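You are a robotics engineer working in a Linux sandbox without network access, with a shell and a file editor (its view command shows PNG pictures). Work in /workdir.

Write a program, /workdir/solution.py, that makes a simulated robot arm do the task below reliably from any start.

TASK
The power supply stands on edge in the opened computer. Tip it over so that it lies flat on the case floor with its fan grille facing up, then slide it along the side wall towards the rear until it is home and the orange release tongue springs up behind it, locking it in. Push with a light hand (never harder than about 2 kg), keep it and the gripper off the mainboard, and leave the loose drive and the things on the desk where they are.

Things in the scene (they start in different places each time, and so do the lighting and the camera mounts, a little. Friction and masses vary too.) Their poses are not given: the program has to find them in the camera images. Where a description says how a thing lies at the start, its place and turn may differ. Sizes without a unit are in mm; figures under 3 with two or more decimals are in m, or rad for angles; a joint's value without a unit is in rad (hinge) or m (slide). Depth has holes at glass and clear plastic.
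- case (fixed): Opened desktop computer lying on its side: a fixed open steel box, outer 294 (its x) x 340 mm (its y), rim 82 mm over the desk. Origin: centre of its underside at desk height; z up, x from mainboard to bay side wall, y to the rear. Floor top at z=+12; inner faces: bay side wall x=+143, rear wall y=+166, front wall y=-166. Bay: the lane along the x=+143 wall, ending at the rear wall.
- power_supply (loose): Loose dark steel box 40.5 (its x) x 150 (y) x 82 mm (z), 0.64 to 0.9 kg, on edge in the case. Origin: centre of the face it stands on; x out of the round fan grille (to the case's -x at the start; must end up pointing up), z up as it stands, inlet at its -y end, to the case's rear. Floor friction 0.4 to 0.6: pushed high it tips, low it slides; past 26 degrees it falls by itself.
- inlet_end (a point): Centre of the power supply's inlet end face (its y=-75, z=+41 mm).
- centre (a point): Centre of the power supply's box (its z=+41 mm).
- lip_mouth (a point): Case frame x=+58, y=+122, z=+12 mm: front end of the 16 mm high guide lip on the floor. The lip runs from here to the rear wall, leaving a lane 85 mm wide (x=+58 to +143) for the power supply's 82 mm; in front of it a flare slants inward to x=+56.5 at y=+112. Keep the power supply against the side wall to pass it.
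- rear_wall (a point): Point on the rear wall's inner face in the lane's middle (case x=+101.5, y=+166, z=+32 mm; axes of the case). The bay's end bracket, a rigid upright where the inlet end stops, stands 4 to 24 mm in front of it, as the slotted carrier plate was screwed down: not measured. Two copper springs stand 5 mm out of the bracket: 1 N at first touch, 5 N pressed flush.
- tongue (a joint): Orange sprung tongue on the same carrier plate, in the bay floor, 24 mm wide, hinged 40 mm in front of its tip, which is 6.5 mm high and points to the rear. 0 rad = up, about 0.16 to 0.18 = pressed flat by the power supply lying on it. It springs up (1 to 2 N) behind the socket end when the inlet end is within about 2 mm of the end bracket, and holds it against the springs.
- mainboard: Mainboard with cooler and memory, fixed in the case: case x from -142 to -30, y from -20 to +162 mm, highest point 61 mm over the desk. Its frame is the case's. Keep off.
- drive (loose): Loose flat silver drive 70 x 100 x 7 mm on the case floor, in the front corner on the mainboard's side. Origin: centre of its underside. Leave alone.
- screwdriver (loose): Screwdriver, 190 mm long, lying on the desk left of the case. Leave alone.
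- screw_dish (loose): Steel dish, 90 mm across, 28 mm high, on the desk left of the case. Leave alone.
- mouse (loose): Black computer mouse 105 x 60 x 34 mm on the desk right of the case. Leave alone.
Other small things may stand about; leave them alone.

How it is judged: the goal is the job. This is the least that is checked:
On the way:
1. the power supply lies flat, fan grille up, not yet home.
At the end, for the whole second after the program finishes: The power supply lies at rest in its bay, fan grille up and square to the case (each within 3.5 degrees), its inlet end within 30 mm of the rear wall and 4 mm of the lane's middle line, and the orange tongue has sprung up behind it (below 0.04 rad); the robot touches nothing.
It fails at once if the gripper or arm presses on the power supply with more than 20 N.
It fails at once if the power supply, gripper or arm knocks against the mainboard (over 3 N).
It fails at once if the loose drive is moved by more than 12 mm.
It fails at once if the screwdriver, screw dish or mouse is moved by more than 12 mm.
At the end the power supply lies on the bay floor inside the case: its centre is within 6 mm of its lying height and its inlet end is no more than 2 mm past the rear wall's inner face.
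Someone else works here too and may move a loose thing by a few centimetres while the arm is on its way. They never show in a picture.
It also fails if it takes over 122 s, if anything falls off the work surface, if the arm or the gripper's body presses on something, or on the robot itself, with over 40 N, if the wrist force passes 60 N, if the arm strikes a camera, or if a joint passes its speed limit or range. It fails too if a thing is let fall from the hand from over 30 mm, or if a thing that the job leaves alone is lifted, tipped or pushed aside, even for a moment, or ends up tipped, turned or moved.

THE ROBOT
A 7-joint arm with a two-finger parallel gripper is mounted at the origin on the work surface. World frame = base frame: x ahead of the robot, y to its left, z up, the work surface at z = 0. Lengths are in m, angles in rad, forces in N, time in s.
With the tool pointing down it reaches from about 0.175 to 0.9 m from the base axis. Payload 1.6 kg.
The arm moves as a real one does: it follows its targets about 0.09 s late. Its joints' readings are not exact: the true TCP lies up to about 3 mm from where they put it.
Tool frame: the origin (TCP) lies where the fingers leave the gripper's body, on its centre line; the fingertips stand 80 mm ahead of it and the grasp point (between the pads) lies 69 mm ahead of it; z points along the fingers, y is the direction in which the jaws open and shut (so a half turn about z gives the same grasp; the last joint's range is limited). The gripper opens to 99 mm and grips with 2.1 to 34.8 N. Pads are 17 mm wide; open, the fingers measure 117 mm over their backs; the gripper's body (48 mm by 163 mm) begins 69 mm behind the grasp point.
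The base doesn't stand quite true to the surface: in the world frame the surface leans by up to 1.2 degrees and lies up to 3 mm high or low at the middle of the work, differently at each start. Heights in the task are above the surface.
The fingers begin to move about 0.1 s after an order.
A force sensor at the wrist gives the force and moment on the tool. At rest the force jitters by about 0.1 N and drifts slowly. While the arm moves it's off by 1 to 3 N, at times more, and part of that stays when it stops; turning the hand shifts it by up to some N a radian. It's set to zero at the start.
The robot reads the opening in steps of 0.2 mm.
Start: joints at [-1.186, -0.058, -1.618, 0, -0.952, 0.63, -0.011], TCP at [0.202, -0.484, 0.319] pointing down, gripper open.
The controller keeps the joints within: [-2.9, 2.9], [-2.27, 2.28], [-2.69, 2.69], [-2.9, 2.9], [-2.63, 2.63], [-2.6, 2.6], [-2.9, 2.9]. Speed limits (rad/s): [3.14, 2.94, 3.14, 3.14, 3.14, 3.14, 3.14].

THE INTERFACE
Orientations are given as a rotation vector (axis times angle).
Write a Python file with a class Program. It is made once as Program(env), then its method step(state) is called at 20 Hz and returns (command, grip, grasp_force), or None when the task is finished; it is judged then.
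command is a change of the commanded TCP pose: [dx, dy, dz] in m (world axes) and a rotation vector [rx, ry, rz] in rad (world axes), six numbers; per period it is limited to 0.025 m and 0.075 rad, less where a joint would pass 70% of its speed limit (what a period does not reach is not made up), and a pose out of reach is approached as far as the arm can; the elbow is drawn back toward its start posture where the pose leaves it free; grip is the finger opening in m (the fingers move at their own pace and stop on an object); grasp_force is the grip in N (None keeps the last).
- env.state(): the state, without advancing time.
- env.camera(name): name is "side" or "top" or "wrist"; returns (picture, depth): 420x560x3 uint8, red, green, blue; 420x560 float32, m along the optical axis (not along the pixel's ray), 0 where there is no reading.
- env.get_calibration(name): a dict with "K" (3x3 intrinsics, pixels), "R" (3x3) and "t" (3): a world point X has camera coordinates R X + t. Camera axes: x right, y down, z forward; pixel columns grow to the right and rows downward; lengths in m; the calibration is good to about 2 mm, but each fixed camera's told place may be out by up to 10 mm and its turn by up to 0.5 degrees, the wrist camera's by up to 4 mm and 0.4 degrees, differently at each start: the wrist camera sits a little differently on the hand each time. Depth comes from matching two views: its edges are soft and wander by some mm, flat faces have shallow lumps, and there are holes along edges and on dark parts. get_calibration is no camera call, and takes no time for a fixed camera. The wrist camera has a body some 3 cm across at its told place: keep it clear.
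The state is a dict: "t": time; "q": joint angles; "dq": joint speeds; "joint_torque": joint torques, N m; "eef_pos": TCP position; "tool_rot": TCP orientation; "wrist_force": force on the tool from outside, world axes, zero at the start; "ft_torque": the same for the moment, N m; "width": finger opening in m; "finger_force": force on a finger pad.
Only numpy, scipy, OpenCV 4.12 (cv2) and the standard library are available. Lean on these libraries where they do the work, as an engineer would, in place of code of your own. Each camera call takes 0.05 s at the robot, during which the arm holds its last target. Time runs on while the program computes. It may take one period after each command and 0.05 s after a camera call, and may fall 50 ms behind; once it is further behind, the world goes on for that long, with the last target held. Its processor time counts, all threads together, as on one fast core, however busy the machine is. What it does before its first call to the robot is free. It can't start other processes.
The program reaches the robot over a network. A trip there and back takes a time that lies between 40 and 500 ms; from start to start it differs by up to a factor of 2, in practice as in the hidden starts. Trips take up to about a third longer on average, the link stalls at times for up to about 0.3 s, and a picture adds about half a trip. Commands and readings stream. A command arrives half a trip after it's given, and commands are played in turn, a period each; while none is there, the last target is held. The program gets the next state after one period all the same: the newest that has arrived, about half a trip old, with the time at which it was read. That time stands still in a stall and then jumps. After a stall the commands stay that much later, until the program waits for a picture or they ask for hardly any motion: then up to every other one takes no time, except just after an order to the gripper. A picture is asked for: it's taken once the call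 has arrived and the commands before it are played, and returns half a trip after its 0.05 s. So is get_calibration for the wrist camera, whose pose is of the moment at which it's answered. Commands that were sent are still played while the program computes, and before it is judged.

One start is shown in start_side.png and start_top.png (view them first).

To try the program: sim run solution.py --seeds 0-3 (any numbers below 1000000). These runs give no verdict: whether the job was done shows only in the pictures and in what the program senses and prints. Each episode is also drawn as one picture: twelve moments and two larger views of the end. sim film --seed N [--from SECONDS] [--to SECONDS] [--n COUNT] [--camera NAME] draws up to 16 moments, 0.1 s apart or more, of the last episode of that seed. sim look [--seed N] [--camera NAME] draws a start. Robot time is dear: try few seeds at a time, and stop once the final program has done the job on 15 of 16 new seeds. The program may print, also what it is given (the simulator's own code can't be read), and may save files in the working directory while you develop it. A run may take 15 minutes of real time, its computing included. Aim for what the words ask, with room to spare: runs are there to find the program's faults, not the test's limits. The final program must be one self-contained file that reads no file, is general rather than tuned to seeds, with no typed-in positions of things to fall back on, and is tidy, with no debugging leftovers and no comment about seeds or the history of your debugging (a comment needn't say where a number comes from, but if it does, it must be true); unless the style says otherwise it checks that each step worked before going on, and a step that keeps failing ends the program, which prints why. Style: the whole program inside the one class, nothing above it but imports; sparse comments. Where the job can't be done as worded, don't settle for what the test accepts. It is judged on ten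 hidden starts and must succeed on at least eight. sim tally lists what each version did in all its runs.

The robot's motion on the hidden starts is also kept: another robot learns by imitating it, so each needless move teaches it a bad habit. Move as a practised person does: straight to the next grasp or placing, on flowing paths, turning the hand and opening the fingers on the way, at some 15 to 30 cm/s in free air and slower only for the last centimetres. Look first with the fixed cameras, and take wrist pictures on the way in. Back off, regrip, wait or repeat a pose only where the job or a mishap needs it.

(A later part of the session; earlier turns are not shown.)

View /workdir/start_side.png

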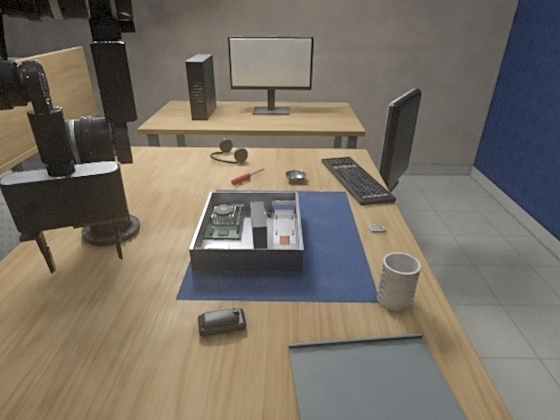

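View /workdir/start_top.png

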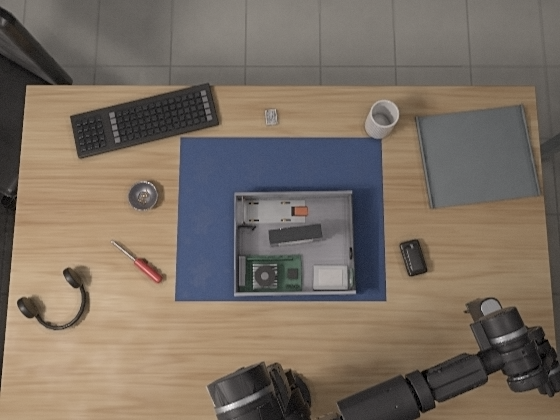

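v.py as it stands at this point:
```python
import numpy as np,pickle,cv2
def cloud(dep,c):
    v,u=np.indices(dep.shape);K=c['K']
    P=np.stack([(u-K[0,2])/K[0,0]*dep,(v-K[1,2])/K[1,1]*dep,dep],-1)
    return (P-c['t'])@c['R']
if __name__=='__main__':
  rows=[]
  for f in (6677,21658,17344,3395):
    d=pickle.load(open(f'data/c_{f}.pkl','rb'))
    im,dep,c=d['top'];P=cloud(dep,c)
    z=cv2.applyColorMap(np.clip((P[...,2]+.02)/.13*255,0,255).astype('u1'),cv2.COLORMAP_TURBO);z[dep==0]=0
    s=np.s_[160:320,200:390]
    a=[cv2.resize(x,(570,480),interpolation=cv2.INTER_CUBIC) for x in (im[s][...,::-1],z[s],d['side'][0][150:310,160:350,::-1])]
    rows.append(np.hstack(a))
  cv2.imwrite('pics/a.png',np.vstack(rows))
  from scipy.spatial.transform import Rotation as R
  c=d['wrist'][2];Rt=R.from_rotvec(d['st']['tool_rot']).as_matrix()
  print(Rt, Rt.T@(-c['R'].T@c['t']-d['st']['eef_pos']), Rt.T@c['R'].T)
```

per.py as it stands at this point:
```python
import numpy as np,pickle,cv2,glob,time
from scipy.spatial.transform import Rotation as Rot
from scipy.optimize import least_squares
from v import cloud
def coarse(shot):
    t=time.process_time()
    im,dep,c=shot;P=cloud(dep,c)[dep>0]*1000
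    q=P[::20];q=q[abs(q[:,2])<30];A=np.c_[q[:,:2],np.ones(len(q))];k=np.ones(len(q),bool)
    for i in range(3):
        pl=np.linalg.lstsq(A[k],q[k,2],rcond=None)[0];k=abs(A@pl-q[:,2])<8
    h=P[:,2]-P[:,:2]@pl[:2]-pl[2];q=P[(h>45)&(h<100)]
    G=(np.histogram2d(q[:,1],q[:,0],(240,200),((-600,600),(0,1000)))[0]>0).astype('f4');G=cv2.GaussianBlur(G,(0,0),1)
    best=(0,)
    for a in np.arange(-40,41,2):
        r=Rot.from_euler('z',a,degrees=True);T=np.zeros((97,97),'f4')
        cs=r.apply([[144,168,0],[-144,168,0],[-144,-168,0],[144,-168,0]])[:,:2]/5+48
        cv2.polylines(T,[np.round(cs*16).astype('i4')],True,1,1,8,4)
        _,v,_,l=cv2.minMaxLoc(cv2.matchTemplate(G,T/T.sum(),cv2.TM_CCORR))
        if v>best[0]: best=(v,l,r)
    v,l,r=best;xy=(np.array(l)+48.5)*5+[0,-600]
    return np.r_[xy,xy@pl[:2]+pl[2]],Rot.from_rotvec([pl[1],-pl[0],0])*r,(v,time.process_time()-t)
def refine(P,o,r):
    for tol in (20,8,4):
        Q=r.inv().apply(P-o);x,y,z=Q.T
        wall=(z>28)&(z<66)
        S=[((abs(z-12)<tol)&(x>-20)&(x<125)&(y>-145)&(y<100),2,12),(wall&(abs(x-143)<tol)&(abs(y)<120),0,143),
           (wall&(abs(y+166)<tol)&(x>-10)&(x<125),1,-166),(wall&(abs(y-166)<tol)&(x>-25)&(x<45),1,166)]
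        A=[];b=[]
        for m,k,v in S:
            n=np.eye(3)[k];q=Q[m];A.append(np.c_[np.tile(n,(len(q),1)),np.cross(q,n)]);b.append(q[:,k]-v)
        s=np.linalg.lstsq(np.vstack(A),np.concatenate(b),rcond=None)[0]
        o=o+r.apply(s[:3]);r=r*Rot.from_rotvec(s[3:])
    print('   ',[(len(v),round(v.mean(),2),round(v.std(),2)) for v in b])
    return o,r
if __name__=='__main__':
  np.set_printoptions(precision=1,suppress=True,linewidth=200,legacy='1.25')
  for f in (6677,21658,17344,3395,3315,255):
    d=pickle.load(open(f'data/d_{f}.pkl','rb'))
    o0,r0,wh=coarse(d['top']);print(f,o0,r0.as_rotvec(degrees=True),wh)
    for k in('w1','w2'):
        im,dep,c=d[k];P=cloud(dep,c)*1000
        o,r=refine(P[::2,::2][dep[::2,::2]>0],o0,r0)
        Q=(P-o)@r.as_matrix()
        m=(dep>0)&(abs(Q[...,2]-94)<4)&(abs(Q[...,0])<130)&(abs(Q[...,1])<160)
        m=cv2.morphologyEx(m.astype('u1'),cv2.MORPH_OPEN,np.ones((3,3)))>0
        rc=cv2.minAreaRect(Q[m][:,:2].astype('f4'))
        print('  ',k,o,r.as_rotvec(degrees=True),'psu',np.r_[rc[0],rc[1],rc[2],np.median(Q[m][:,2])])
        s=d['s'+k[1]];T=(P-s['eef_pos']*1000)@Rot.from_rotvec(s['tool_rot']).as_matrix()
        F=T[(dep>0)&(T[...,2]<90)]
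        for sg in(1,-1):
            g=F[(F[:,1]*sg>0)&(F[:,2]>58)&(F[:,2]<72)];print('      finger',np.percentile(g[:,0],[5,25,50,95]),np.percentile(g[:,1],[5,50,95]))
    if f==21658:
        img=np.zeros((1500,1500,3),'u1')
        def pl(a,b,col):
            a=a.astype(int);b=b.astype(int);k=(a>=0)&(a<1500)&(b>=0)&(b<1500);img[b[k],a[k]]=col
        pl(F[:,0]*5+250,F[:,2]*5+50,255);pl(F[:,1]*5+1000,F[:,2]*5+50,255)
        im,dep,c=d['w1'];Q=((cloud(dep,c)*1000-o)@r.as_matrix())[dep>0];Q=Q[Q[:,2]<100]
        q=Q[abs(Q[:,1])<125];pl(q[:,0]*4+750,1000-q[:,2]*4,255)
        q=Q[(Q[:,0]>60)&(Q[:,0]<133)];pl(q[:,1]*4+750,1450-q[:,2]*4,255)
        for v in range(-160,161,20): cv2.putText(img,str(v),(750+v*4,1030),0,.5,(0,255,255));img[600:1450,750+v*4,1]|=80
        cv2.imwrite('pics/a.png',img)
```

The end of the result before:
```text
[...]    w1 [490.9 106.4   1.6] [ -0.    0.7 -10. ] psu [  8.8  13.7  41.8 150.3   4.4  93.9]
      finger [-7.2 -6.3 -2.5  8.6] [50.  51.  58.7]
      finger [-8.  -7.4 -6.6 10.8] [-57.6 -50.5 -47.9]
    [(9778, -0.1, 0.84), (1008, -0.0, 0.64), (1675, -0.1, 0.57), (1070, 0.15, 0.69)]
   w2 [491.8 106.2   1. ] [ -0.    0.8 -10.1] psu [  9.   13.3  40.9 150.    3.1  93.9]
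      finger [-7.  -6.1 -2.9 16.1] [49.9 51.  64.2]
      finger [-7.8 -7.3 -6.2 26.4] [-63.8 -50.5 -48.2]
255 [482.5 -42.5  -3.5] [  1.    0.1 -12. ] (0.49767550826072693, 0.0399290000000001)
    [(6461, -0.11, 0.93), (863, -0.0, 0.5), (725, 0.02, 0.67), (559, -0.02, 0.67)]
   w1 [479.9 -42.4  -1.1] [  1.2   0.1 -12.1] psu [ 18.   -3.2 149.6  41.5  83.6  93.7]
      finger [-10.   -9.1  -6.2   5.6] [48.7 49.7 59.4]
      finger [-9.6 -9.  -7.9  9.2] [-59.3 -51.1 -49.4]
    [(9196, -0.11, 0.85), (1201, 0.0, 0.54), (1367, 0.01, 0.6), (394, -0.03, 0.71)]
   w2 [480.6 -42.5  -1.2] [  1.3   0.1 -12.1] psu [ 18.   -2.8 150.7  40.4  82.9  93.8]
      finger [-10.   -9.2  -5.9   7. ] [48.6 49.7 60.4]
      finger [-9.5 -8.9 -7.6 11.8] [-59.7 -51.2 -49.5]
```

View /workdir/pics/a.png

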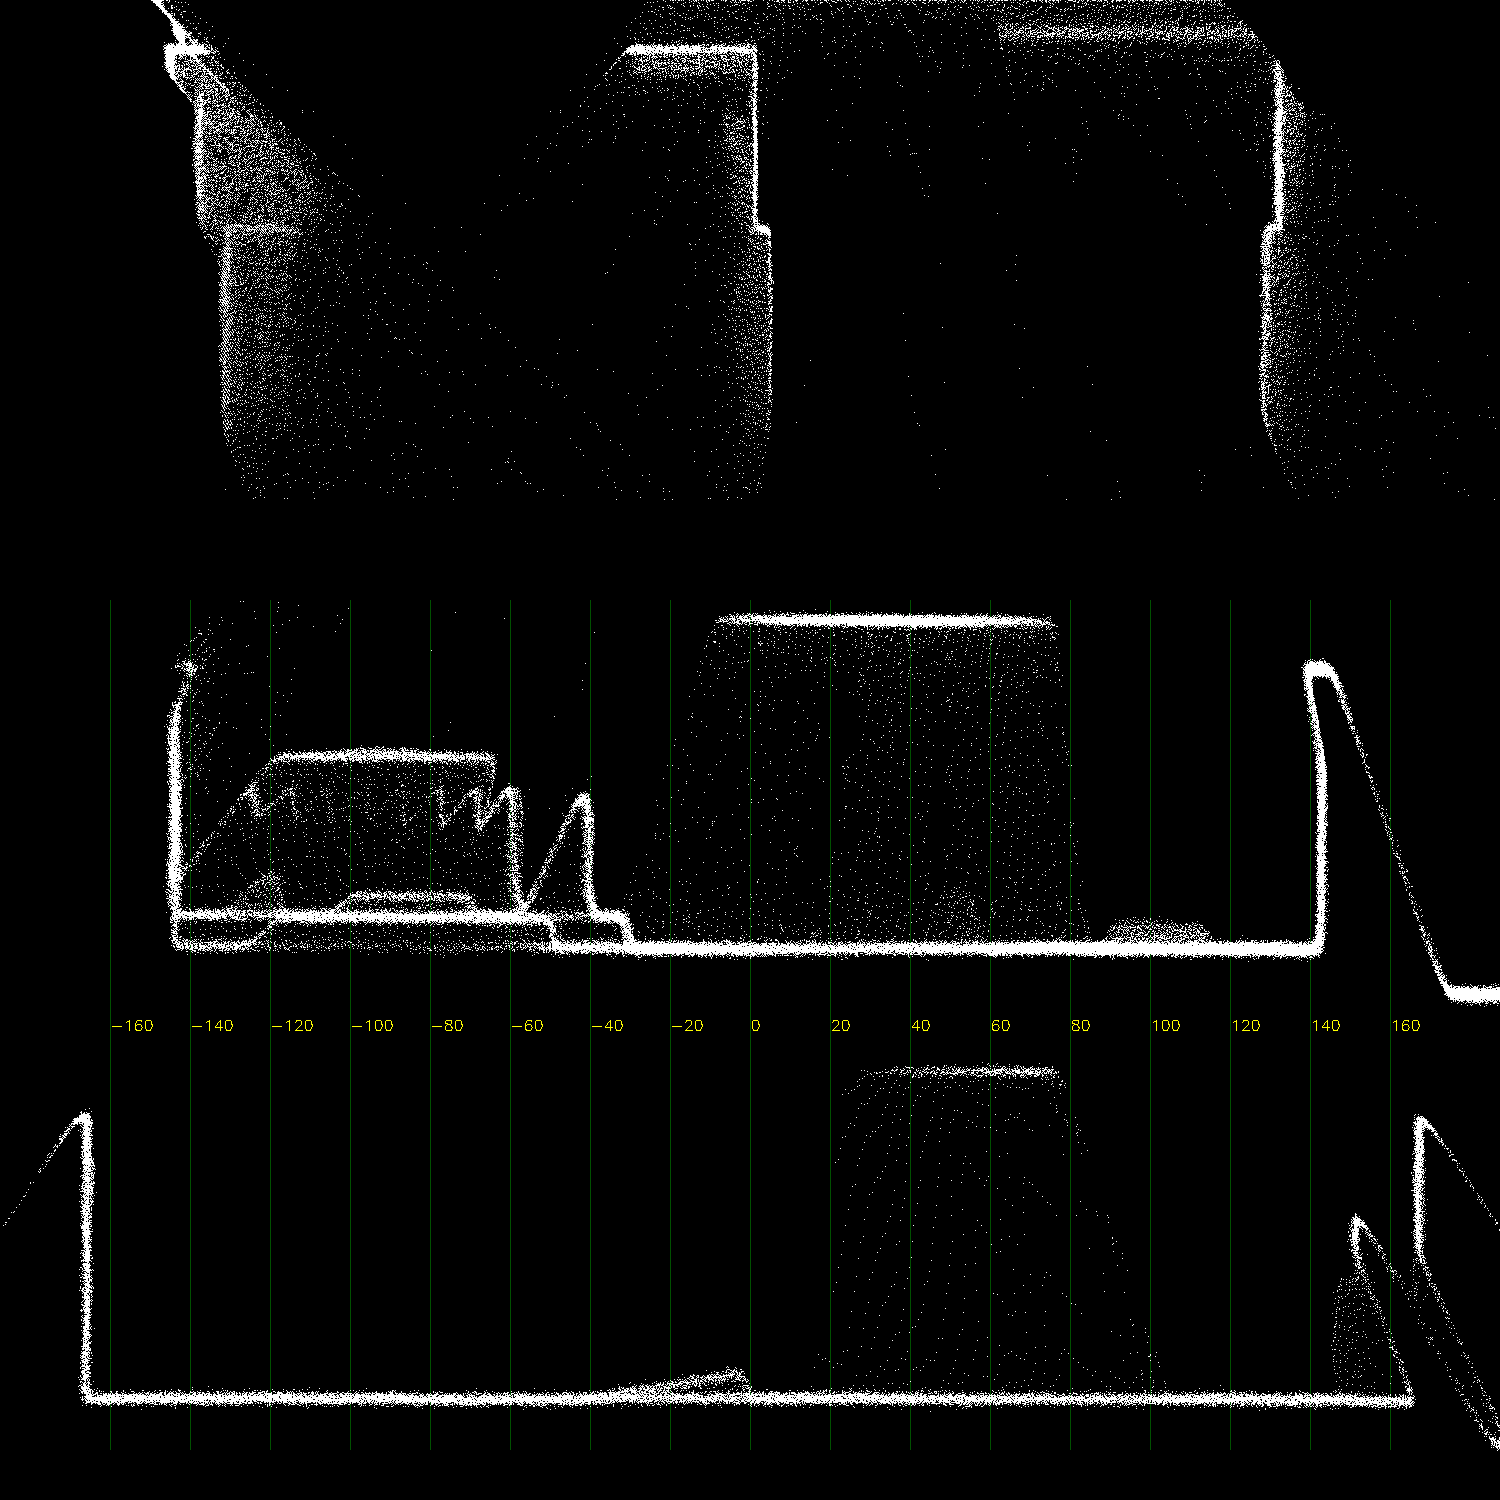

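```bash
cd /workdir; python3 - <<'E'
s=open('per.py').read();v=open('v.py').read()
head=v[:v.index('if __name__')]+s[:s.index('if __name__')].replace('from v import cloud','')
open('exp.py','w').write(head+'''
np.set_printoptions(precision=1,suppress=True,linewidth=200)
class Program:
    def __init__(s, env):
        s.env=env; s.g=s.run(); s.w=.099; s.f=8; s.log=False
    def step(s,st):
        s.st=st
        if s.log: print('%.2f'%st['t'],s.cr.inv().apply(s.p-s.o),s.cr.inv().apply(st['eef_pos']*1000-s.o),s.F(),'%.1f %.1f'%(st['width']*1000,st['finger_force']),s.cr.inv().apply(st['ft_torque'])*1000)
        return next(s.g,None)
    def F(s): return s.cr.inv().apply(s.st['wrist_force'])
    def go(s,p,yaw,T):
        r=s.cr*Rot.from_euler('z',yaw,degrees=True)*Rot.from_euler('x',np.pi);p=s.o+s.cr.apply(p)-r.apply([0,0,80])
        n=int(T*20+.1);u=np.linspace(0,1,n+1);u=u*u*(3-2*u);w=(r*s.r.inv()).as_rotvec();d=p-s.p
        for du in np.diff(u):
            s.p=s.p+d*du; yield np.r_[d*du/1000,w*du],s.w,s.f
        s.r=r
    def wait(s,n):
        for i in range(n): yield np.zeros(6),s.w,s.f
    def shot(s,n): return s.env.camera(n)+(s.env.get_calibration(n),)
    def run(s):
        s.p=s.st['eef_pos']*1000;s.r=Rot.from_rotvec(s.st['tool_rot']);D={}
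        s.o,s.cr,_=coarse(s.shot('top'))
        yield from s.go([20,0,190],90,3); yield from s.wait(4)
        D['a']=im,dep,c=s.shot('wrist');P=cloud(dep,c)*1000
        s.o,s.cr=refine(P[::2,::2][dep[::2,::2]>0],s.o,s.cr);Q=(P-s.o)@s.cr.as_matrix()
        m=(dep>0)&(abs(Q[...,2]-94)<4)&(abs(Q[...,0])<130)&(abs(Q[...,1])<160)
        m=cv2.morphologyEx(m.astype('u1'),cv2.MORPH_OPEN,np.ones((3,3)))>0
        (x,y),wh,a=cv2.minAreaRect(Q[m][:,:2].astype('f4'));a=(a+45)%90-45;print(x,y,wh,a)
        s.w=.07
        yield from s.go([x,y,110],90+a,1)
        yield from s.go([x,y,60],90+a,.7); s.log=True; s.w=0
        yield from s.wait(24)
        yield from s.go([x,y,80],90+a,1); yield from s.wait(10); s.log=False
        D['b']=s.shot('wrist')
        yield from s.go([30,0,80],90,1);yield from s.wait(40)
        D['c']=s.shot('wrist');s.log=True
        yield from s.go([30,0,61],90,1); yield from s.wait(10);s.w=.07;yield from s.wait(14); s.log=False
        yield from s.go([30,0,115],90,.7);s.w=0
        yield from s.go([100,-140,110],90,1);yield from s.go([100,-150,72],90,1);yield from s.wait(10)
        for p,d,w,f in (([100,-154.,72],[0,-1,0],0,8),([100.,-100,72],[1,0,0],.05,4)):
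            p=np.array(p);d=np.array(d);s.w=w;s.f=f
            yield from s.go(p,90,1);yield from s.wait(10);f0=s.F();print('probe')
            for i in range(120):
                p=p+d*.15;yield from s.go(p,90,.05)
                if (f0-s.F())@d>1: s.log=True
                if (f0-s.F())@d>11: break
            yield from s.wait(20);s.log=False
            yield from s.go(p-d*10,90,.5)
        D['case']=s.o,s.cr.as_matrix();pickle.dump(D,open('data/e.pkl','wb'))
''')
E
sim run exp.py --seeds 1
```

```text
seed 1: ran (36.33 s)
  peaks (forces smoothed over 0.04 s; joint_speed as a share of its limit): {'wrist_N': 14.02, 'joint_speed': 0.25}
  printed:
    /workdir/exp.py:38: RuntimeWarning: Mean of empty slice.
      print('   ',[(len(v),round(v.mean(),2),round(v.std(),2)) for v in b])
    numpy/_core/_methods.py:144: RuntimeWarning: invalid value encountered in scalar divide
      ret = ret.dtype.type(ret / rcount)
    numpy/_core/_methods.py:222: RuntimeWarning: Degrees of freedom <= 0 for slice
      ret = _var(a, axis=axis, dtype=dtype, out=out, ddof=ddof,
    numpy/_core/_methods.py:180: RuntimeWarning: invalid value encountered in divide
      arrmean = um.true_divide(arrmean, div, out=arrmean,
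    numpy/_core/_methods.py:214: RuntimeWarning: invalid value encountered in scalar divide
      ret = ret.dtype.type(ret / rcount)
        [(7468, np.float64(-0.09), np.float64(0.91)), (1403, np.float64(0.02), np.float64(0.68)), (0, np.float64(nan), np.float64(nan)), (415, np.float64(-0.0), np.float64(0.87))]
    34.447669982910156 10.321723937988281 (151.64736938476562, 40.61895751953125) -21.577743530273438
    6.19 [ 34.4  10.3 140. ] [ 35.   10.2 173.6] [-0.   0.6  0.4] 70.0 0.0 [-2.3 -8.7  5.6]
    6.24 [ 34.4  10.3 140. ] [ 34.7  10.2 167.8] [-0.3  0.5  0.7] 70.0 0.0 [-3.2 -2.8  1.4]
    6.31 [ 34.4  10.3 140. ] [ 34.2  10.3 159.9] [-0.1 -0.1 -0.2] 70.0 0.0 [-6.9 -2.7  5.7]
    6.36 [ 34.4  10.3 140. ] [ 34.   10.3 154.3] [-0.3  0.3 -0.3] 70.0 0.0 [ -0.5 -10.3  11.3]
    6.41 [ 34.4  10.3 140. ] [ 33.9  10.4 149.3] [-0.1  0.3  0.3] 70.0 0.0 [-1.4 -2.8  0.7]
    6.46 [ 34.4  10.3 140. ] [ 33.8  10.4 145.1] [-0.4  0.  -0.4] 70.0 0.0 [-0.1 -4.1  8.7]
    6.51 [ 34.4  10.3 140. ] [ 33.8  10.4 141.9] [-0.  -0.3 -0.2] 70.0 0.0 [-6.5 -1.7 -7.6]
    6.53 [ 34.4  10.3 140. ] [ 33.8  10.4 140.7] [-0.2  0.1 -0.4] 70.0 0.0 [  1.7 -17.6   9.2]
    6.58 [ 34.4  10.3 140. ] [ 33.8  10.4 139.3] [-0.4  0.  -0.2] 70.0 0.0 [-5.7 -9.8  4.3]
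    6.63 [ 34.4  10.3 140. ] [ 33.9  10.3 139. ] [-0.2  0.  -0. ] 70.0 0.0 [-1.5 -4.1  3.6]
    6.70 [ 34.4  10.3 140. ] [ 34.1  10.3 139.3] [-0.4 -0.2  0.2] 61.0 0.0 [  0.9 -12.   -1.6]
    6.75 [ 34.4  10.3 140. ] [ 34.2  10.3 139.6] [-0.1  0.1  0.2] 49.3 0.0 [ 0.  -4.3  5.3]
    6.80 [ 34.4  10.3 140. ] [ 33.6  10.4 139.7] [-1.   0.5 -0.9] 40.5 8.0 [88.1  4.4 30.1]
    6.83 [ 34.4  10.3 140. ] [ 33.6  10.4 139.7] [-1.5  0.5 -2.5] 40.5 8.0 [151.4 404.7  10.8]
    6.88 [ 34.4  10.3 140. ] [ 33.6  10.4 139.7] [-1.5  0.5 -3.4] 40.5 8.0 [121.7 351.1   4.5]
    6.92 [ 34.4  10.3 140. ] [ 33.6  10.4 139.7] [-1.4  0.5 -3.4] 40.5 8.0 [129.7 347.2   8. ]
    6.97 [ 34.4  10.3 140. ] [ 33.6  10.4 139.7] [-1.7  0.4 -3.4] 40.5 8.0 [116.  355.8  12. ]
    7.03 [ 34.4  10.3 140. ] [ 33.6  10.4 139.7] [-1.7  0.5 -3.4] 40.5 8.0 [119.9 353.7   6. ]
    7.08 [ 34.4  10.3 140. ] [ 33.6  10.4 139.7] [-1.6  0.4 -3.1] 40.5 8.0 [121.1 366.7   2.6]
    7.13 [ 34.4  10.3 140. ] [ 33.6  10.4 139.7] [-1.9  0.5 -2.9] 40.5 8.0 [146.7 434.8   0. ]
    7.18 [ 34.4  10.3 140. ] [ 33.6  10.4 139.7] [-2.3  0.4 -2.9] 40.5 8.0 [152.1 495.    9.7]
    7.25 [ 34.4  10.3 140. ] [ 33.6  10.4 139.7] [-2.7  0.7 -2.4] 40.5 8.0 [172.  576.9   5.8]
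    7.30 [ 34.4  10.3 140. ] [ 33.6  10.4 139.7] [-2.9  0.6 -2.4] 40.5 8.0 [176.8 619.8   6.5]
    7.35 [ 34.4  10.3 140. ] [ 33.7  10.4 139.8] [-2.6  0.3 -3.2] 40.5 8.0 [134.  514.9  12.3]
    7.40 [ 34.4  10.3 140.1] [ 33.9  10.3 139.8] [-1.5  0.2 -4.5] 40.5 8.0 [100.1 370.2   4.9]
    7.45 [ 34.4  10.3 140.6] [ 34.1  10.3 139.8] [-1.3  0.2 -4.8] 40.5 8.0 [ 83.3 337.5   2. ]
    7.48 [ 34.4  10.3 141.2] [ 34.1  10.3 139.8] [-1.6  0.3 -4.8] 40.5 8.0 [ 81.  351.2   2.3]
    7.53 [ 34.4  10.3 142.1] [ 34.1  10.3 139.8] [-1.5  0.2 -5.3] 40.5 8.0 [ 74.6 313.6  -0.6]
    7.58 [ 34.4  10.3 143.1] [ 34.2  10.3 139.8] [-1.5  0.1 -5.2] 40.5 8.0 [ 70.9 302.   -0.4]
    7.64 [ 34.4  10.3 144.3] [ 34.3  10.3 139.8] [-1.2  0.1 -5.8] 40.5 8.0 [ 49.9 223.8  -6.8]
    7.69 [ 34.4  10.3 145.6] [ 34.5  10.2 139.8] [-0.9 -0.  -6.4] 40.5 8.0 [ 23.3 163.9  -0.5]
    7.75 [ 34.4  10.3 147. ] [ 34.6  10.2 139.8] [-0.7 -0.2 -6.4] 40.5 8.0 [ 10.9 113.2  -9.2]
    7.80 [ 34.4  10.3 148.5] [ 34.6  10.2 139.8] [-0.6 -0.1 -6.8] 40.5 8.0 [-17.4  57.2 -10.8]
    7.85 [ 34.4  10.3 150. ] [ 34.7  10.2 139.9] [-0.5  0.1 -7.4] 40.5 8.0 [11.3 30.  -0.3]
    7.88 [ 34.4  10.3 151.5] [ 34.8  10.2 140. ] [-0.2 -0.  -7.6] 40.5 8.0 [28. 19. 11.]
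    7.92 [ 34.4  10.3 153. ] [ 34.9  10.2 140.3] [-0.4 -0.2 -7.8] 40.5 8.0 [ 24.1 -18.7   9.2]
    7.97 [ 34.4  10.3 154.4] [ 34.9  10.2 141.1] [ 0.  -0.1 -7.8] 40.5 8.0 [ 15.1 -24.1   9.4]
    8.03 [ 34.4  10.3 155.7] [ 34.8  10.2 142.1] [-0.4  0.5 -7.8] 40.5 8.0 [24.8 -4.3  6.5]
    8.07 [ 34.4  10.3 156.9] [ 34.7  10.2 143.5] [-0.7  0.2 -7.6] 40.5 8.0 [33.5  4.4  3.4]
    8.12 [ 34.4  10.3 157.9] [ 34.7  10.2 145. ] [ 0.1 -0.1 -7.7] 40.5 8.0 [29.7 -6.7  9.1]
    8.18 [ 34.4  10.3 158.8] [ 34.7  10.2 146.9] [-0.  -0.  -7.9] 40.5 8.0 [ 27.8 -10.4   7.1]
    8.23 [ 34.4  10.3 159.4] [ 34.7  10.2 148.5] [-0.3  0.3 -8. ] 40.5 8.0 [ 30.5 -10.4   3.9]
    8.28 [ 34.4  10.3 159.9] [ 34.7  10.2 149.8] [-0.7  0.1 -7.7] 40.5 8.0 [22.3 -5.2  6.8]
    8.32 [ 34.4  10.3 160. ] [ 34.7  10.2 151.4] [-0.5  0.2 -7.7] 40.5 8.0 [26.5 -4.3  3.8]
    8.38 [ 34.4  10.3 160. ] [ 34.7  10.3 152.8] [-0.5 -0.1 -7.2] 40.5 8.0 [18.9 -7.3  4.5]
    8.45 [ 34.4  10.3 160. ] [ 34.6  10.3 154.9] [-0.   0.  -7.9] 40.5 8.0 [23.4 -0.7 12.9]
    8.50 [ 34.4  10.3 160. ] [ 34.6  10.3 156.2] [-0.  -0.  -7.7] 40.5 8.0 [22.9  0.6 -3.3]
    8.53 [ 34.4  10.3 160. ] [ 34.6  10.3 157. ] [-0.5 -0.  -7.6] 40.5 8.0 [ 16.  -10.    5.3]
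    8.58 [ 34.4  10.3 160. ] [ 34.6  10.3 158. ] [-0.3  0.2 -7.8] 40.5 8.0 [25.8 -6.   5.6]
    8.63 [ 34.4  10.3 160. ] [ 34.6  10.3 158.9] [-0.5  0.1 -7.5] 40.5 8.0 [22.8 -9.5 11.8]
    8.70 [ 34.4  10.3 160. ] [ 34.6  10.3 159.7] [-0.4  0.  -7.7] 40.5 8.0 [27.  -8.2 -3. ]
    8.75 [ 34.4  10.3 160. ] [ 34.6  10.3 160.1] [-0.2 -0.1 -7.5] 40.5 8.0 [21.4 -9.4  2.5]
    8.80 [ 34.4  10.3 160. ] [ 34.6  10.3 160.2] [-0.4  0.  -7.8] 40.5 8.0 [ 23.  -13.    4.7]
    8.84 [ 34.4  10.3 160. ] [ 34.5  10.3 160.2] [-0.3 -0.  -7.6] 40.5 8.0 [22.4 -0.3 -1.1]
    13.67 [ 30.    0.  159.9] [ 30.   -0.2 160. ] [ 0.1 -0.  -7.5] 40.5 8.0 [16.4  1.8  2.9]
    13.72 [ 30.    0.  159.5] [ 30.   -0.2 160. ] [-0.3 -0.1 -7.7] 40.5 8.0 [29.5  2.3 -3.4]
    13.78 [ 30.    0.  158.8] [ 30.   -0.1 160. ] [ 0.   0.2 -7.7] 40.5 8.0 [28.9  1.  -4.6]
    13.82 [ 30.   0. 158.] [ 30.   -0.2 160. ] [-0.1  0.1 -7.8] 40.5 8.0 [27.3  0.5  2.5]
    13.88 [ 30.   0. 157.] [ 30.   -0.1 160. ] [ 0.  -0.1 -7.5] 40.5 8.0 [21.7 -3.2 -3.8]
    13.88 [ 30.   -0.  155.9] [ 30.   -0.2 160. ] [-0.  -0.  -7.6] 40.5 8.0 [15.8 -5.2 -1.8]
    13.93 [ 30.    0.  154.6] [ 30.   -0.2 160. ] [-0.   0.1 -7.6] 40.5 8.0 [31.   5.5 -1.4]
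    13.98 [ 30.   -0.  153.3] [ 30.   -0.1 160. ] [ 0.   0.1 -7.5] 40.5 8.0 [22.3  3.6 -3.3]
    14.04 [ 30.    0.  151.9] [ 30.   -0.2 160. ] [ 0.1 -0.1 -7.4] 40.5 8.0 [27.4  4.3 -2.9]
    14.09 [ 30.   -0.  150.5] [ 30.   -0.1 159.8] [-0.1 -0.  -7.3] 40.5 8.0 [20.  -4.7 -5.7]
    14.18 [ 30.   -0.  149.1] [ 29.8  -0.1 159.3] [ 0.1  0.1 -7.2] 40.5 8.0 [32.9  2.6 10.3]
    14.22 [ 30.    0.  147.7] [ 29.8  -0.1 158.8] [-0.2  0.1 -7.1] 40.5 8.0 [26.2 25.6  7. ]
    14.28 [ 30.   -0.  146.4] [ 29.9  -0.1 158. ] [-0.   0.  -7.2] 40.5 8.0 [25.6 -6.8  5.1]
    14.32 [ 30.   -0.  145.1] [ 30.   -0.2 156.9] [-0.1  0.2 -7.2] 40.5 8.0 [ 22.3 -13.8   2.1]
    14.38 [ 30.  -0. 144.] [ 30.   -0.2 155.5] [-0.3  0.1 -7.1] 40.5 8.0 [20.2 -1.5  0.2]
    14.43 [ 30.  -0. 143.] [ 29.9  -0.2 154. ] [ 0.1 -0.1 -7.6] 40.5 8.0 [31.5  2.7 -0.6]
    14.47 [ 30.   -0.  142.2] [ 29.8  -0.1 152.5] [-0.3  0.5 -7.8] 40.5 8.0 [26.3 -3.1 -4.9]
    14.53 [ 30.   -0.  141.5] [ 29.8  -0.1 151. ] [-0.3  0.3 -7.6] 40.5 8.0 [28.5 13.5 11.4]
    14.57 [ 30.   -0.  141.1] [ 29.8  -0.1 149.5] [-0.2  0.4 -7.6] 40.5 8.0 [24.3 -3.5 -0.7]
    14.62 [ 30.  -0. 141.] [ 29.8  -0.2 148.1] [ 0.1  0.1 -7.5] 40.5 8.0 [28.8  3.7  3.2]
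    14.68 [ 30.  -0. 141.] [ 29.9  -0.2 146.7] [ 0.2 -0.  -7.7] 40.5 8.0 [26.8 -3.3 -8.2]
    14.72 [ 30.  -0. 141.] [ 29.9  -0.2 145.5] [-0.2 -0.  -7.5] 40.5 8.0 [24.7  7.   5.2]
    14.78 [ 30.  -0. 141.] [ 29.9  -0.2 144.3] [ 0.2 -0.1 -7.8] 40.5 8.0 [28.6  3.4 -4.4]
    14.82 [ 30.  -0. 141.] [ 29.9  -0.2 143.4] [-0.2 -0.3 -7.7] 40.5 8.0 [29.3 -3.5  6.7]
    14.87 [ 30.  -0. 141.] [ 29.9  -0.2 142.5] [-0.2 -0.1 -7.5] 40.5 8.0 [34.2 -4.8  5.6]
    14.92 [ 30.  -0. 141.] [ 29.9  -0.2 141.8] [-0.1  0.2 -7.7] 40.5 8.0 [30.4 -4.4  1.2]
    14.94 [ 30.  -0. 141.] [ 29.9  -0.2 141.5] [-0.3 -0.  -7.8] 40.5 8.0 [35.9  0.   9.9]
    14.99 [ 30.  -0. 141.] [ 29.9  -0.2 141.1] [-0.1  0.1 -7.6] 40.5 8.0 [32.3 -3.  -2.7]
    15.04 [ 30.  -0. 141.] [ 29.9  -0.2 140.9] [-0.  -0.1 -7.6] 40.5 8.0 [27.5  2.2  6.8]
    15.12 [ 30.  -0. 141.] [ 30.   -0.2 141. ] [-0.3  0.1 -7.6] 40.5 8.0 [37.3 -3.4  7.5]
    15.17 [ 30.  -0. 141.] [ 30.   -0.2 141. ] [-0.2 -0.  -7.5] 40.5 8.0 [32.5 -2.4 -7.4]
    15.23 [ 30.  -0. 141.] [ 30.   -0.1 141. ] [-0.3  0.  -7.3] 40.5 8.0 [33.7  2.6  1. ]
    15.28 [ 30.  -0. 141.] [ 30.   -0.1 141. ] [-0.2 -0.2 -7.6] 40.5 8.0 [37.7 -6.6 -2. ]
    15.33 [ 30.  -0. 141.] [ 30.   -0.1 141. ] [-0.2 -0.1 -7.6] 40.5 8.0 [28.6 -7.7  4.3]
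    15.38 [ 30.  -0. 141.] [ 30.   -0.1 141. ] [-0.2 -0.2 -7.6] 40.5 8.0 [32.5 -2.4  1.1]
    15.43 [ 30.  -0. 141.] [ 30.   -0.1 141. ] [ 0.  -0.2 -7.5] 40.5 8.0 [31.6  5.2 -0.2]
    15.47 [ 30.  -0. 141.] [ 30.   -0.1 141. ] [-0.1 -0.1 -7.6] 40.5 8.0 [28.6  0.7  0.9]
    15.52 [ 30.  -0. 141.] [ 30.   -0.1 141. ] [ 0.  -0.1 -7.6] 40.5 8.0 [23.8  6.   6.2]
    15.53 [ 30.  -0. 141.] [ 30.   -0.1 141. ] [-0.1 -0.1 -7.6] 40.5 8.0 [26.   1.3  1.5]
    15.61 [ 30.  -0. 141.] [ 30.1  -0.1 141.1] [-0.2 -0.1  0.1] 41.4 0.0 [-9.2  0.6 -3.3]
    15.61 [ 30.  -0. 141.] [ 30.1  -0.1 141.1] [-0.2 -0.1  0.1] 41.4 0.0 [-9.2  0.6 -3.3]
    15.62 [ 30.  -0. 141.] [ 30.3  -0.2 141.2] [-0.1 -0.1  0.1] 43.4 0.0 [  1.7 -14.9   6.5]
    15.68 [ 30.  -0. 141.] [ 30.7  -0.3 141.7] [-0.2  0.   0.1] 53.1 0.0 [ -1.8 -16.5  -5.4]
    15.72 [ 30.  -0. 141.] [ 31.   -0.3 142. ] [-0.1 -0.2 -0. ] 63.4 0.0 [-7.2 -4.5  2.9]
    probe
    23.07 [ 100.  -161.7  152. ] [ 100.  -160.2  152. ] [0.6 3.2 0.7] 0.5 1.4 [ 508.6 -119.4   -5.4]
    23.12 [ 100.  -161.8  152. ] [ 100.  -160.2  152. ] [0.4 3.4 0.8] 0.5 1.6 [594.  -73.1 -12.6]
    23.17 [ 100. -162.  152.] [ 100.  -160.2  152. ] [0.2 3.9 1.3] 0.5 1.9 [689.2 -30.2 -14. ]
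    23.21 [ 100.  -162.1  152. ] [ 100.  -160.3  152. ] [0.1 4.6 1.3] 0.5 2.2 [786.9 -25.2 -10.3]
    23.23 [ 100.  -162.3  152. ] [ 100.  -160.3  152. ] [0.1 4.7 1.4] 0.5 2.3 [830.7 -17.4 -18.9]
    23.27 [ 100.  -162.4  152. ] [ 100.  -160.3  152. ] [-0.2  5.4  1.7] 0.5 2.6 [952.5  -3.2 -14.3]
    23.32 [ 100.  -162.6  152. ] [ 100.  -160.3  152. ] [-0.2  6.   1.7] 0.5 2.9 [1054.9   -5.5   -9.2]
    23.42 [ 100.  -162.7  152. ] [ 100.  -160.4  152. ] [-0.1  6.6  2.1] 0.5 3.2 [1176.8    9.8   -6.1]
    23.47 [ 100.  -162.9  152. ] [ 100.  -160.4  152. ] [-0.2  6.9  2.3] 0.5 3.4 [1238.4   14.2  -16.2]
    23.48 [ 100. -163.  152.] [ 100.  -160.4  152. ] [-0.2  7.   2. ] 0.5 3.4 [1237.7   10.9   -8. ]
    23.52 [ 100.  -163.2  152. ] [ 100.  -160.4  152. ] [-0.2  7.3  2.4] 0.5 3.6 [1290.9    6.2  -16.7]
    23.57 [ 100.  -163.3  152. ] [ 100.1 -160.4  152. ] [0.  7.5 2.4] 0.5 3.7 [1353.2    4.3   -9.7]
    23.66 [ 100.  -163.5  152. ] [ 100.1 -160.5  152. ] [-0.1  7.8  2.5] 0.5 4.0 [1447.2    3.3  -15.9]
    23.71 [ 100.  -163.6  152. ] [ 100.1 -160.5  152. ] [0.1 8.4 2.6] 0.5 4.1 [1509.5   -8.3   -9.8]
    23.75 [ 100.  -163.8  152. ] [ 100.1 -160.5  152. ] [-0.1  8.8  2.7] 0.5 4.3 [1546.6  -10.5  -16.7]
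    23.80 [ 100.  -163.9  152. ] [ 100.1 -160.5  152. ] [-0.1  9.1  2.8] 0.5 4.4 [1606.6  -11.9  -11.2]
    23.85 [ 100.  -164.1  152. ] [ 100.1 -160.5  152. ] [-0.   9.2  3. ] 0.5 4.6 [1667.5   -1.4  -18.3]
    23.93 [ 100.  -164.2  152. ] [ 100.1 -160.6  152. ] [-0.1  9.8  2.9] 0.5 4.9 [1766.2   -2.3  -13.5]
    23.98 [ 100.  -164.4  152. ] [ 100.1 -160.6  152. ] [-0.  10.3  3.1] 0.5 5.0 [1804.6   -9.8  -12.5]
    24.01 [ 100.  -164.5  152. ] [ 100.1 -160.6  152. ] [-0.1 10.3  3.3] 0.5 5.0 [1823.7  -12.2  -16.9]
    24.05 [ 100.  -164.7  152. ] [ 100.1 -160.6  152.1] [-0.1 10.5  3.2] 0.5 5.2 [1868.4  -17.3  -20. ]
    24.10 [ 100.  -164.8  152. ] [ 100.1 -160.6  152.1] [-0.1 10.7  3.5] 0.5 5.3 [1931.6  -28.2  -17.3]
    24.18 [ 100. -165.  152.] [ 100.1 -160.7  152.1] [-0.  11.4  3.5] 0.5 5.6 [2026.8  -33.1   -5.4]
    24.23 [ 100. -165.  152.] [ 100.1 -160.7  152.1] [ 0.  11.6  3.6] 0.5 5.7 [2083.5  -27.9  -20. ]
    24.28 [ 100. -165.  152.] [ 100.1 -160.7  152.1] [ 0.  12.   3.8] 0.5 5.9 [2133.5  -33.4  -20.9]
    24.33 [ 100. -165.  152.] [ 100.1 -160.7  152.1] [ 0.1 12.3  3.8] 0.5 6.1 [2191.2  -35.8  -12.6]
    24.38 [ 100. -165.  152.] [ 100.1 -160.8  152.1] [ 0.1 12.6  3.7] 0.5 6.2 [2244.9  -33.9  -21. ]
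    24.41 [ 100. -165.  152.] [ 100.1 -160.8  152.1] [ 0.1 12.7  3.9] 0.5 6.3 [2282.1  -40.6  -14.5]
    24.41 [ 100. -165.  152.] [ 100.1 -160.8  152.1] [ 0.1 12.7  3.9] 0.5 6.3 [2282.1  -40.6  -14.5]
    24.43 [ 100. -165.  152.] [ 100.1 -160.8  152.1] [ 0.2 12.8  3.8] 0.5 6.3 [2296.3  -38.2  -14.9]
    24.48 [ 100. -165.  152.] [ 100.1 -160.8  152.1] [ 0.1 13.   4. ] 0.5 6.5 [2366.7  -36.1   -5.9]
    24.52 [ 100. -165.  152.] [ 100.1 -160.8  152.1] [ 0.3 13.5  4. ] 0.5 6.7 [2413.2  -45.1  -15.7]
    24.68 [ 100. -165.  152.] [ 100.1 -160.8  152.1] [ 0.1 13.5  4.1] 0.5 6.7 [2422.7  -35.1  -12. ]
    24.70 [ 100. -165.  152.] [ 100.1 -160.8  152.1] [ 0.1 13.6  4.3] 0.5 6.7 [2422.7  -39.5  -18.8]
    24.75 [ 100. -165.  152.] [ 100.1 -160.8  152.1] [ 0.2 13.6  4.2] 0.5 6.7 [2420.7  -38.1  -17.5]
    24.80 [ 100. -165.  152.] [ 100.1 -160.8  152.1] [ 0.1 13.7  4.1] 0.5 6.7 [2423.2  -36.7  -20.6]
    24.88 [ 100. -165.  152.] [ 100.1 -160.8  152.1] [ 0.1 13.5  4.3] 0.5 6.7 [2428.4  -33.6  -15.7]
    24.93 [ 100. -165.  152.] [ 100.1 -160.8  152.1] [ 0.  13.7  4.2] 0.5 6.7 [2423.3  -36.1  -15.5]
    24.94 [ 100. -165.  152.] [ 100.1 -160.8  152.1] [ 0.1 13.6  4.3] 0.5 6.7 [2430.2  -39.9  -22.3]
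    24.98 [ 100. -165.  152.] [ 100.1 -160.8  152.1] [ 0.1 13.7  4.1] 0.5 6.7 [2429.4  -31.3  -16.1]
    25.03 [ 100. -165.  152.] [ 100.1 -160.8  152.1] [ 0.2 13.6  4.2] 0.5 6.7 [2435.5  -33.   -13.7]
    25.12 [ 100. -165.  152.] [ 100.1 -160.8  152.1] [-0.  13.5  4.3] 0.5 6.7 [2424.4  -33.   -24. ]
    25.17 [ 100. -165.  152.] [ 100.1 -160.8  152.1] [ 0.1 13.5  4.3] 0.5 6.7 [2418.9  -55.7  -21.4]
    probe
    30.77 [ 110.8 -100.   152. ] [ 109.  -100.1  152. ] [-2.5 -0.2  1.4] 50.0 1.1 [-63.8 343.  -19.5]
    30.82 [ 111. -100.  152.] [ 109.1 -100.1  152. ] [-2.9 -0.2  1.8] 50.0 1.5 [-77.3 459.4 -17.7]
    30.88 [ 111.1 -100.   152. ] [ 109.1 -100.1  152. ] [-3.7 -0.4  2.4] 50.0 1.9 [-99.1 585.5 -14.9]
    30.93 [ 111.3 -100.   152. ] [ 109.1 -100.1  152.1] [-4.5 -0.6  2.9] 50.0 2.3 [-121.1  715.7  -21.4]
    30.95 [ 111.4 -100.   152. ] [ 109.2 -100.1  152.1] [-4.9 -0.6  3.1] 50.0 2.5 [-119.2  770.8  -22.7]
    30.98 [ 111.6 -100.   152. ] [ 109.2 -100.1  152.1] [-5.3 -0.8  3.6] 50.0 2.8 [-146.7  844.1  -24.7]
    31.03 [ 111.7 -100.   152. ] [ 109.2 -100.1  152.1] [-5.8 -0.7  3.8] 50.0 3.0 [-131.1  906.8  -25. ]
    31.08 [ 111.9 -100.   152. ] [ 109.3 -100.1  152.1] [-6.  -0.5  4.1] 50.0 3.1 [-124.7  956.6  -20. ]
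    31.16 [ 112. -100.  152.] [ 109.3 -100.1  152.1] [-6.6 -0.7  4.3] 50.0 3.4 [-132.3 1024.9  -30. ]
    31.21 [ 112.2 -100.   152. ] [ 109.3 -100.1  152.1] [-6.8 -0.5  4.7] 50.0 3.5 [-137.  1074.7  -25.2]
    31.27 [ 112.3 -100.   152. ] [ 109.4 -100.1  152.1] [-7.3 -1.   5.2] 50.0 3.8 [-133.  1141.2  -28.3]
    31.32 [ 112.5 -100.   152. ] [ 109.4 -100.1  152.1] [-7.7 -0.6  5.3] 50.0 3.9 [-139.2 1185.9  -20.3]
    31.37 [ 112.6 -100.   152. ] [ 109.4 -100.1  152.1] [-7.8 -0.4  5.6] 50.0 4.1 [-138.6 1227.8  -29.7]
    31.42 [ 112.8 -100.   152. ] [ 109.5 -100.1  152.1] [-7.9 -0.7  5.8] 50.0 4.2 [-134.  1266.6  -29.5]
    31.47 [ 112.9 -100.   152. ] [ 109.6 -100.1  152.2] [-8.2 -0.6  5.6] 49.7 4.2 [-135.6 1260.3  -23.8]
    31.50 [ 113.1 -100.   152. ] [ 109.7 -100.1  152.2] [-8.3 -0.7  5.9] 49.5 4.2 [-134.6 1264.5  -22.7]
    31.55 [ 113.2 -100.   152. ] [ 109.8 -100.1  152.2] [-8.1 -0.8  5.8] 49.3 4.2 [-148.1 1260.4  -22.8]
    31.60 [ 113.4 -100.   152. ] [ 109.9 -100.1  152.2] [-8.3 -0.8  5.7] 49.0 4.2 [-143.3 1259.9  -27.1]
    31.62 [ 113.5 -100.   152. ] [ 110.  -100.1  152.2] [-8.1 -0.7  5.6] 49.0 4.2 [-150.4 1270.3  -27.4]
    31.64 [ 113.7 -100.   152. ] [ 110.  -100.1  152.2] [-8.  -0.7  5.8] 48.8 4.2 [-152.5 1256.7  -26.8]
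    31.69 [ 113.8 -100.   152. ] [ 110.1 -100.1  152.2] [-8.4 -0.8  5.7] 48.6 4.2 [-164.9 1268.5  -27.4]
    31.74 [ 114. -100.  152.] [ 110.3 -100.1  152.2] [-8.2 -1.1  5.9] 48.4 4.2 [-164.8 1254.3  -35.3]
    31.88 [ 114.1 -100.   152. ] [ 110.6 -100.1  152.2] [-8.3 -0.7  6. ] 47.7 4.2 [-164.2 1264.9  -28.6]
    31.93 [ 114.3 -100.   152. ] [ 110.7 -100.1  152.2] [-8.1 -0.9  5.9] 47.5 4.2 [-165.1 1260.6  -28.1]
    31.98 [ 114.4 -100.   152. ] [ 110.9 -100.1  152.2] [-8.  -0.8  5.9] 47.2 4.2 [-168.8 1256.4  -30.4]
    32.02 [ 114.6 -100.   152. ] [ 110.9 -100.1  152.2] [-8.2 -0.7  5.9] 47.0 4.2 [-178.9 1266.1  -27.1]
    32.05 [ 114.7 -100.   152. ] [ 111.  -100.1  152.2] [-8.2 -0.9  5.9] 47.0 4.2 [-175.5 1263.1  -28.5]
    32.10 [ 114.9 -100.   152. ] [ 111.2 -100.1  152.2] [-8.3 -0.9  5.7] 46.6 4.2 [-181.3 1254.6  -33.9]
    32.17 [ 115. -100.  152.] [ 111.3 -100.1  152.2] [-8.2 -0.9  5.9] 46.3 4.2 [-184.9 1264.   -31.1]
    32.23 [ 115.2 -100.   152. ] [ 111.5 -100.1  152.2] [-8.3 -1.   6. ] 46.1 4.2 [-174.7 1263.9  -27.4]
    32.27 [ 115.3 -100.   152. ] [ 111.6 -100.1  152.2] [-8.2 -1.   6.2] 45.7 4.2 [-180.4 1261.2  -23.5]
    32.33 [ 115.5 -100.   152. ] [ 111.8 -100.1  152.2] [-8.5 -1.   6.2] 45.4 4.2 [-176.4 1267.9  -23.9]
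    32.38 [ 115.6 -100.   152. ] [ 111.9 -100.1  152.2] [-8.  -0.7  6. ] 45.2 4.2 [-169.8 1269.3  -32.1]
    32.42 [ 115.8 -100.   152. ] [ 112.1 -100.1  152.2] [-8.3 -0.8  6.1] 45.0 4.2 [-173.8 1267.7  -29.4]
    32.45 [ 115.9 -100.   152. ] [ 112.2 -100.1  152.2] [-8.3 -0.8  5.9] 44.8 4.2 [-172.7 1265.9  -26.2]
    32.50 [ 116.1 -100.   152. ] [ 112.3 -100.1  152.2] [-8.2 -0.9  6. ] 44.3 4.2 [-174.4 1265.9  -24.1]
    32.57 [ 116.2 -100.   152. ] [ 112.5 -100.1  152.2] [-8.2 -0.9  6.1] 44.1 4.2 [-169.6 1269.2  -28.1]
    32.62 [ 116.4 -100.   152. ] [ 112.7 -100.1  152.2] [-8.3 -0.8  5.9] 43.6 4.2 [-168.1 1270.1  -19.5]
    32.67 [ 116.5 -100.   152. ] [ 112.8 -100.1  152.2] [-8.2 -0.9  6.1] 43.4 4.2 [-165.2 1272.   -22.1]
    32.73 [ 116.7 -100.   152. ] [ 113.  -100.1  152.2] [-8.4 -1.1  6. ] 43.0 4.2 [-154.5 1265.3  -18.5]
    32.78 [ 116.8 -100.   152. ] [ 113.1 -100.1  152.2] [-8.4 -0.8  6.2] 42.7 4.2 [-157.6 1269.8  -13.1]
    32.83 [ 117. -100.  152.] [ 113.3 -100.1  152.2] [-8.1 -1.   6.2] 42.5 4.2 [-157.3 1274.1  -22.8]
    32.88 [ 117.1 -100.   152. ] [ 113.4 -100.1  152.2] [-8.4 -0.7  6.3] 42.1 4.2 [-159.  1271.4  -26.4]
    32.92 [ 117.3 -100.   152. ] [ 113.6 -100.1  152.2] [-8.1 -1.   6.3] 41.9 4.2 [-160.9 1274.8  -23.1]
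    32.95 [ 117.4 -100.   152. ] [ 113.6 -100.1  152.2] [-8.4 -0.7  6.3] 41.6 4.2 [-153.5 1269.7  -19.1]
    32.98 [ 117.6 -100.   152. ] [ 113.7 -100.1  152.2] [-8.2 -0.9  6.3] 41.6 4.2 [-152.4 1273.   -23.4]
    33.03 [ 117.7 -100.   152. ] [ 113.9 -100.1  152.2] [-8.2 -0.9  6. ] 41.2 4.2 [-157.4 1281.4  -16.6]
    33.08 [ 117.9 -100.   152. ] [ 114.  -100.1  152.2] [-8.3 -0.9  6.2] 41.0 4.2 [-153.  1275.7  -27.6]
    33.16 [ 118. -100.  152.] [ 114.3 -100.1  152.2] [-8.3 -0.8  6.2] 40.5 4.2 [-150.9 1272.6  -26. ]
    33.21 [ 118. -100.  152.] [ 114.4 -100.1  152.2] [-8.2 -0.8  6.2] 40.3 4.2 [-153.2 1282.5  -16.7]
    33.23 [ 118. -100.  152.] [ 114.5 -100.1  152.2] [-8.3 -0.9  6.1] 40.1 4.2 [-153.6 1275.7  -30.6]
    33.28 [ 118. -100.  152.] [ 114.6 -100.1  152.2] [-8.1 -0.9  6. ] 39.8 4.2 [-149.6 1285.5  -17.9]
    33.33 [ 118. -100.  152.] [ 114.8 -100.1  152.2] [-8.3 -0.8  6.3] 39.4 4.2 [-151.  1278.3  -25.5]
    33.40 [ 118. -100.  152.] [ 115.  -100.1  152.2] [-8.5 -0.8  6.1] 39.1 4.2 [-146.9 1279.3  -15.7]
    33.45 [ 118. -100.  152.] [ 115.1 -100.1  152.2] [-7.9 -0.8  6.2] 38.7 4.2 [-147.6 1284.6  -15. ]
    33.53 [ 118. -100.  152.] [ 115.4 -100.1  152.2] [-8.5 -0.6  6. ] 38.2 4.2 [-144.9 1279.7  -16.5]
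    33.58 [ 118. -100.  152.] [ 115.5 -100.1  152.2] [-8.3 -0.7  6.2] 38.0 4.2 [-143.9 1284.7  -11. ]
    33.62 [ 118. -100.  152.] [ 115.6 -100.1  152.2] [-8.2 -0.8  6.2] 37.8 4.2 [-134.6 1279.   -14.6]
    33.67 [ 118. -100.  152.] [ 115.7 -100.1  152.2] [-8.2 -0.7  6.2] 37.6 4.2 [-131.1 1275.3   -7.5]
    33.72 [ 118. -100.  152.] [ 115.7 -100.1  152.2] [-8.  -0.8  6.3] 37.6 4.2 [-139.8 1278.   -21.6]
    33.77 [ 118. -100.  152.] [ 115.7 -100.1  152.2] [-8.5 -0.7  6.2] 37.6 4.2 [-148.7 1272.4   -6.1]
    33.83 [ 118. -100.  152.] [ 115.7 -100.1  152.2] [-8.2 -0.7  6.2] 37.6 4.2 [-144.1 1281.8  -22. ]
    33.88 [ 118. -100.  152.] [ 115.7 -100.1  152.2] [-8.3 -0.9  6.3] 37.6 4.2 [-142.6 1286.3  -17.5]
    33.92 [ 118. -100.  152.] [ 115.7 -100.1  152.2] [-8.1 -0.6  6.1] 37.6 4.2 [-145.1 1283.5  -18.9]
    33.98 [ 118. -100.  152.] [ 115.7 -100.1  152.2] [-8.2 -0.9  6.1] 37.6 4.2 [-140.2 1284.8  -18.2]
    34.02 [ 118. -100.  152.] [ 115.7 -100.1  152.2] [-8.3 -0.6  6.1] 37.6 4.2 [-144.8 1286.6  -18.9]
    34.04 [ 118. -100.  152.] [ 115.7 -100.1  152.2] [-8.3 -0.8  6.2] 37.6 4.2 [-149.8 1285.1  -19.1]
    34.09 [ 118. -100.  152.] [ 115.7 -100.1  152.2] [-8.4 -1.   6.3] 37.6 4.2 [-146.4 1281.4  -16.7]
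    34.14 [ 118. -100.  152.] [ 115.7 -100.1  152.2] [-8.1 -0.9  6.3] 37.6 4.2 [-140.8 1289.6  -17.2]
seed 1 drawn, picture: /workdir/pics/film_11_1.png
1 run
```

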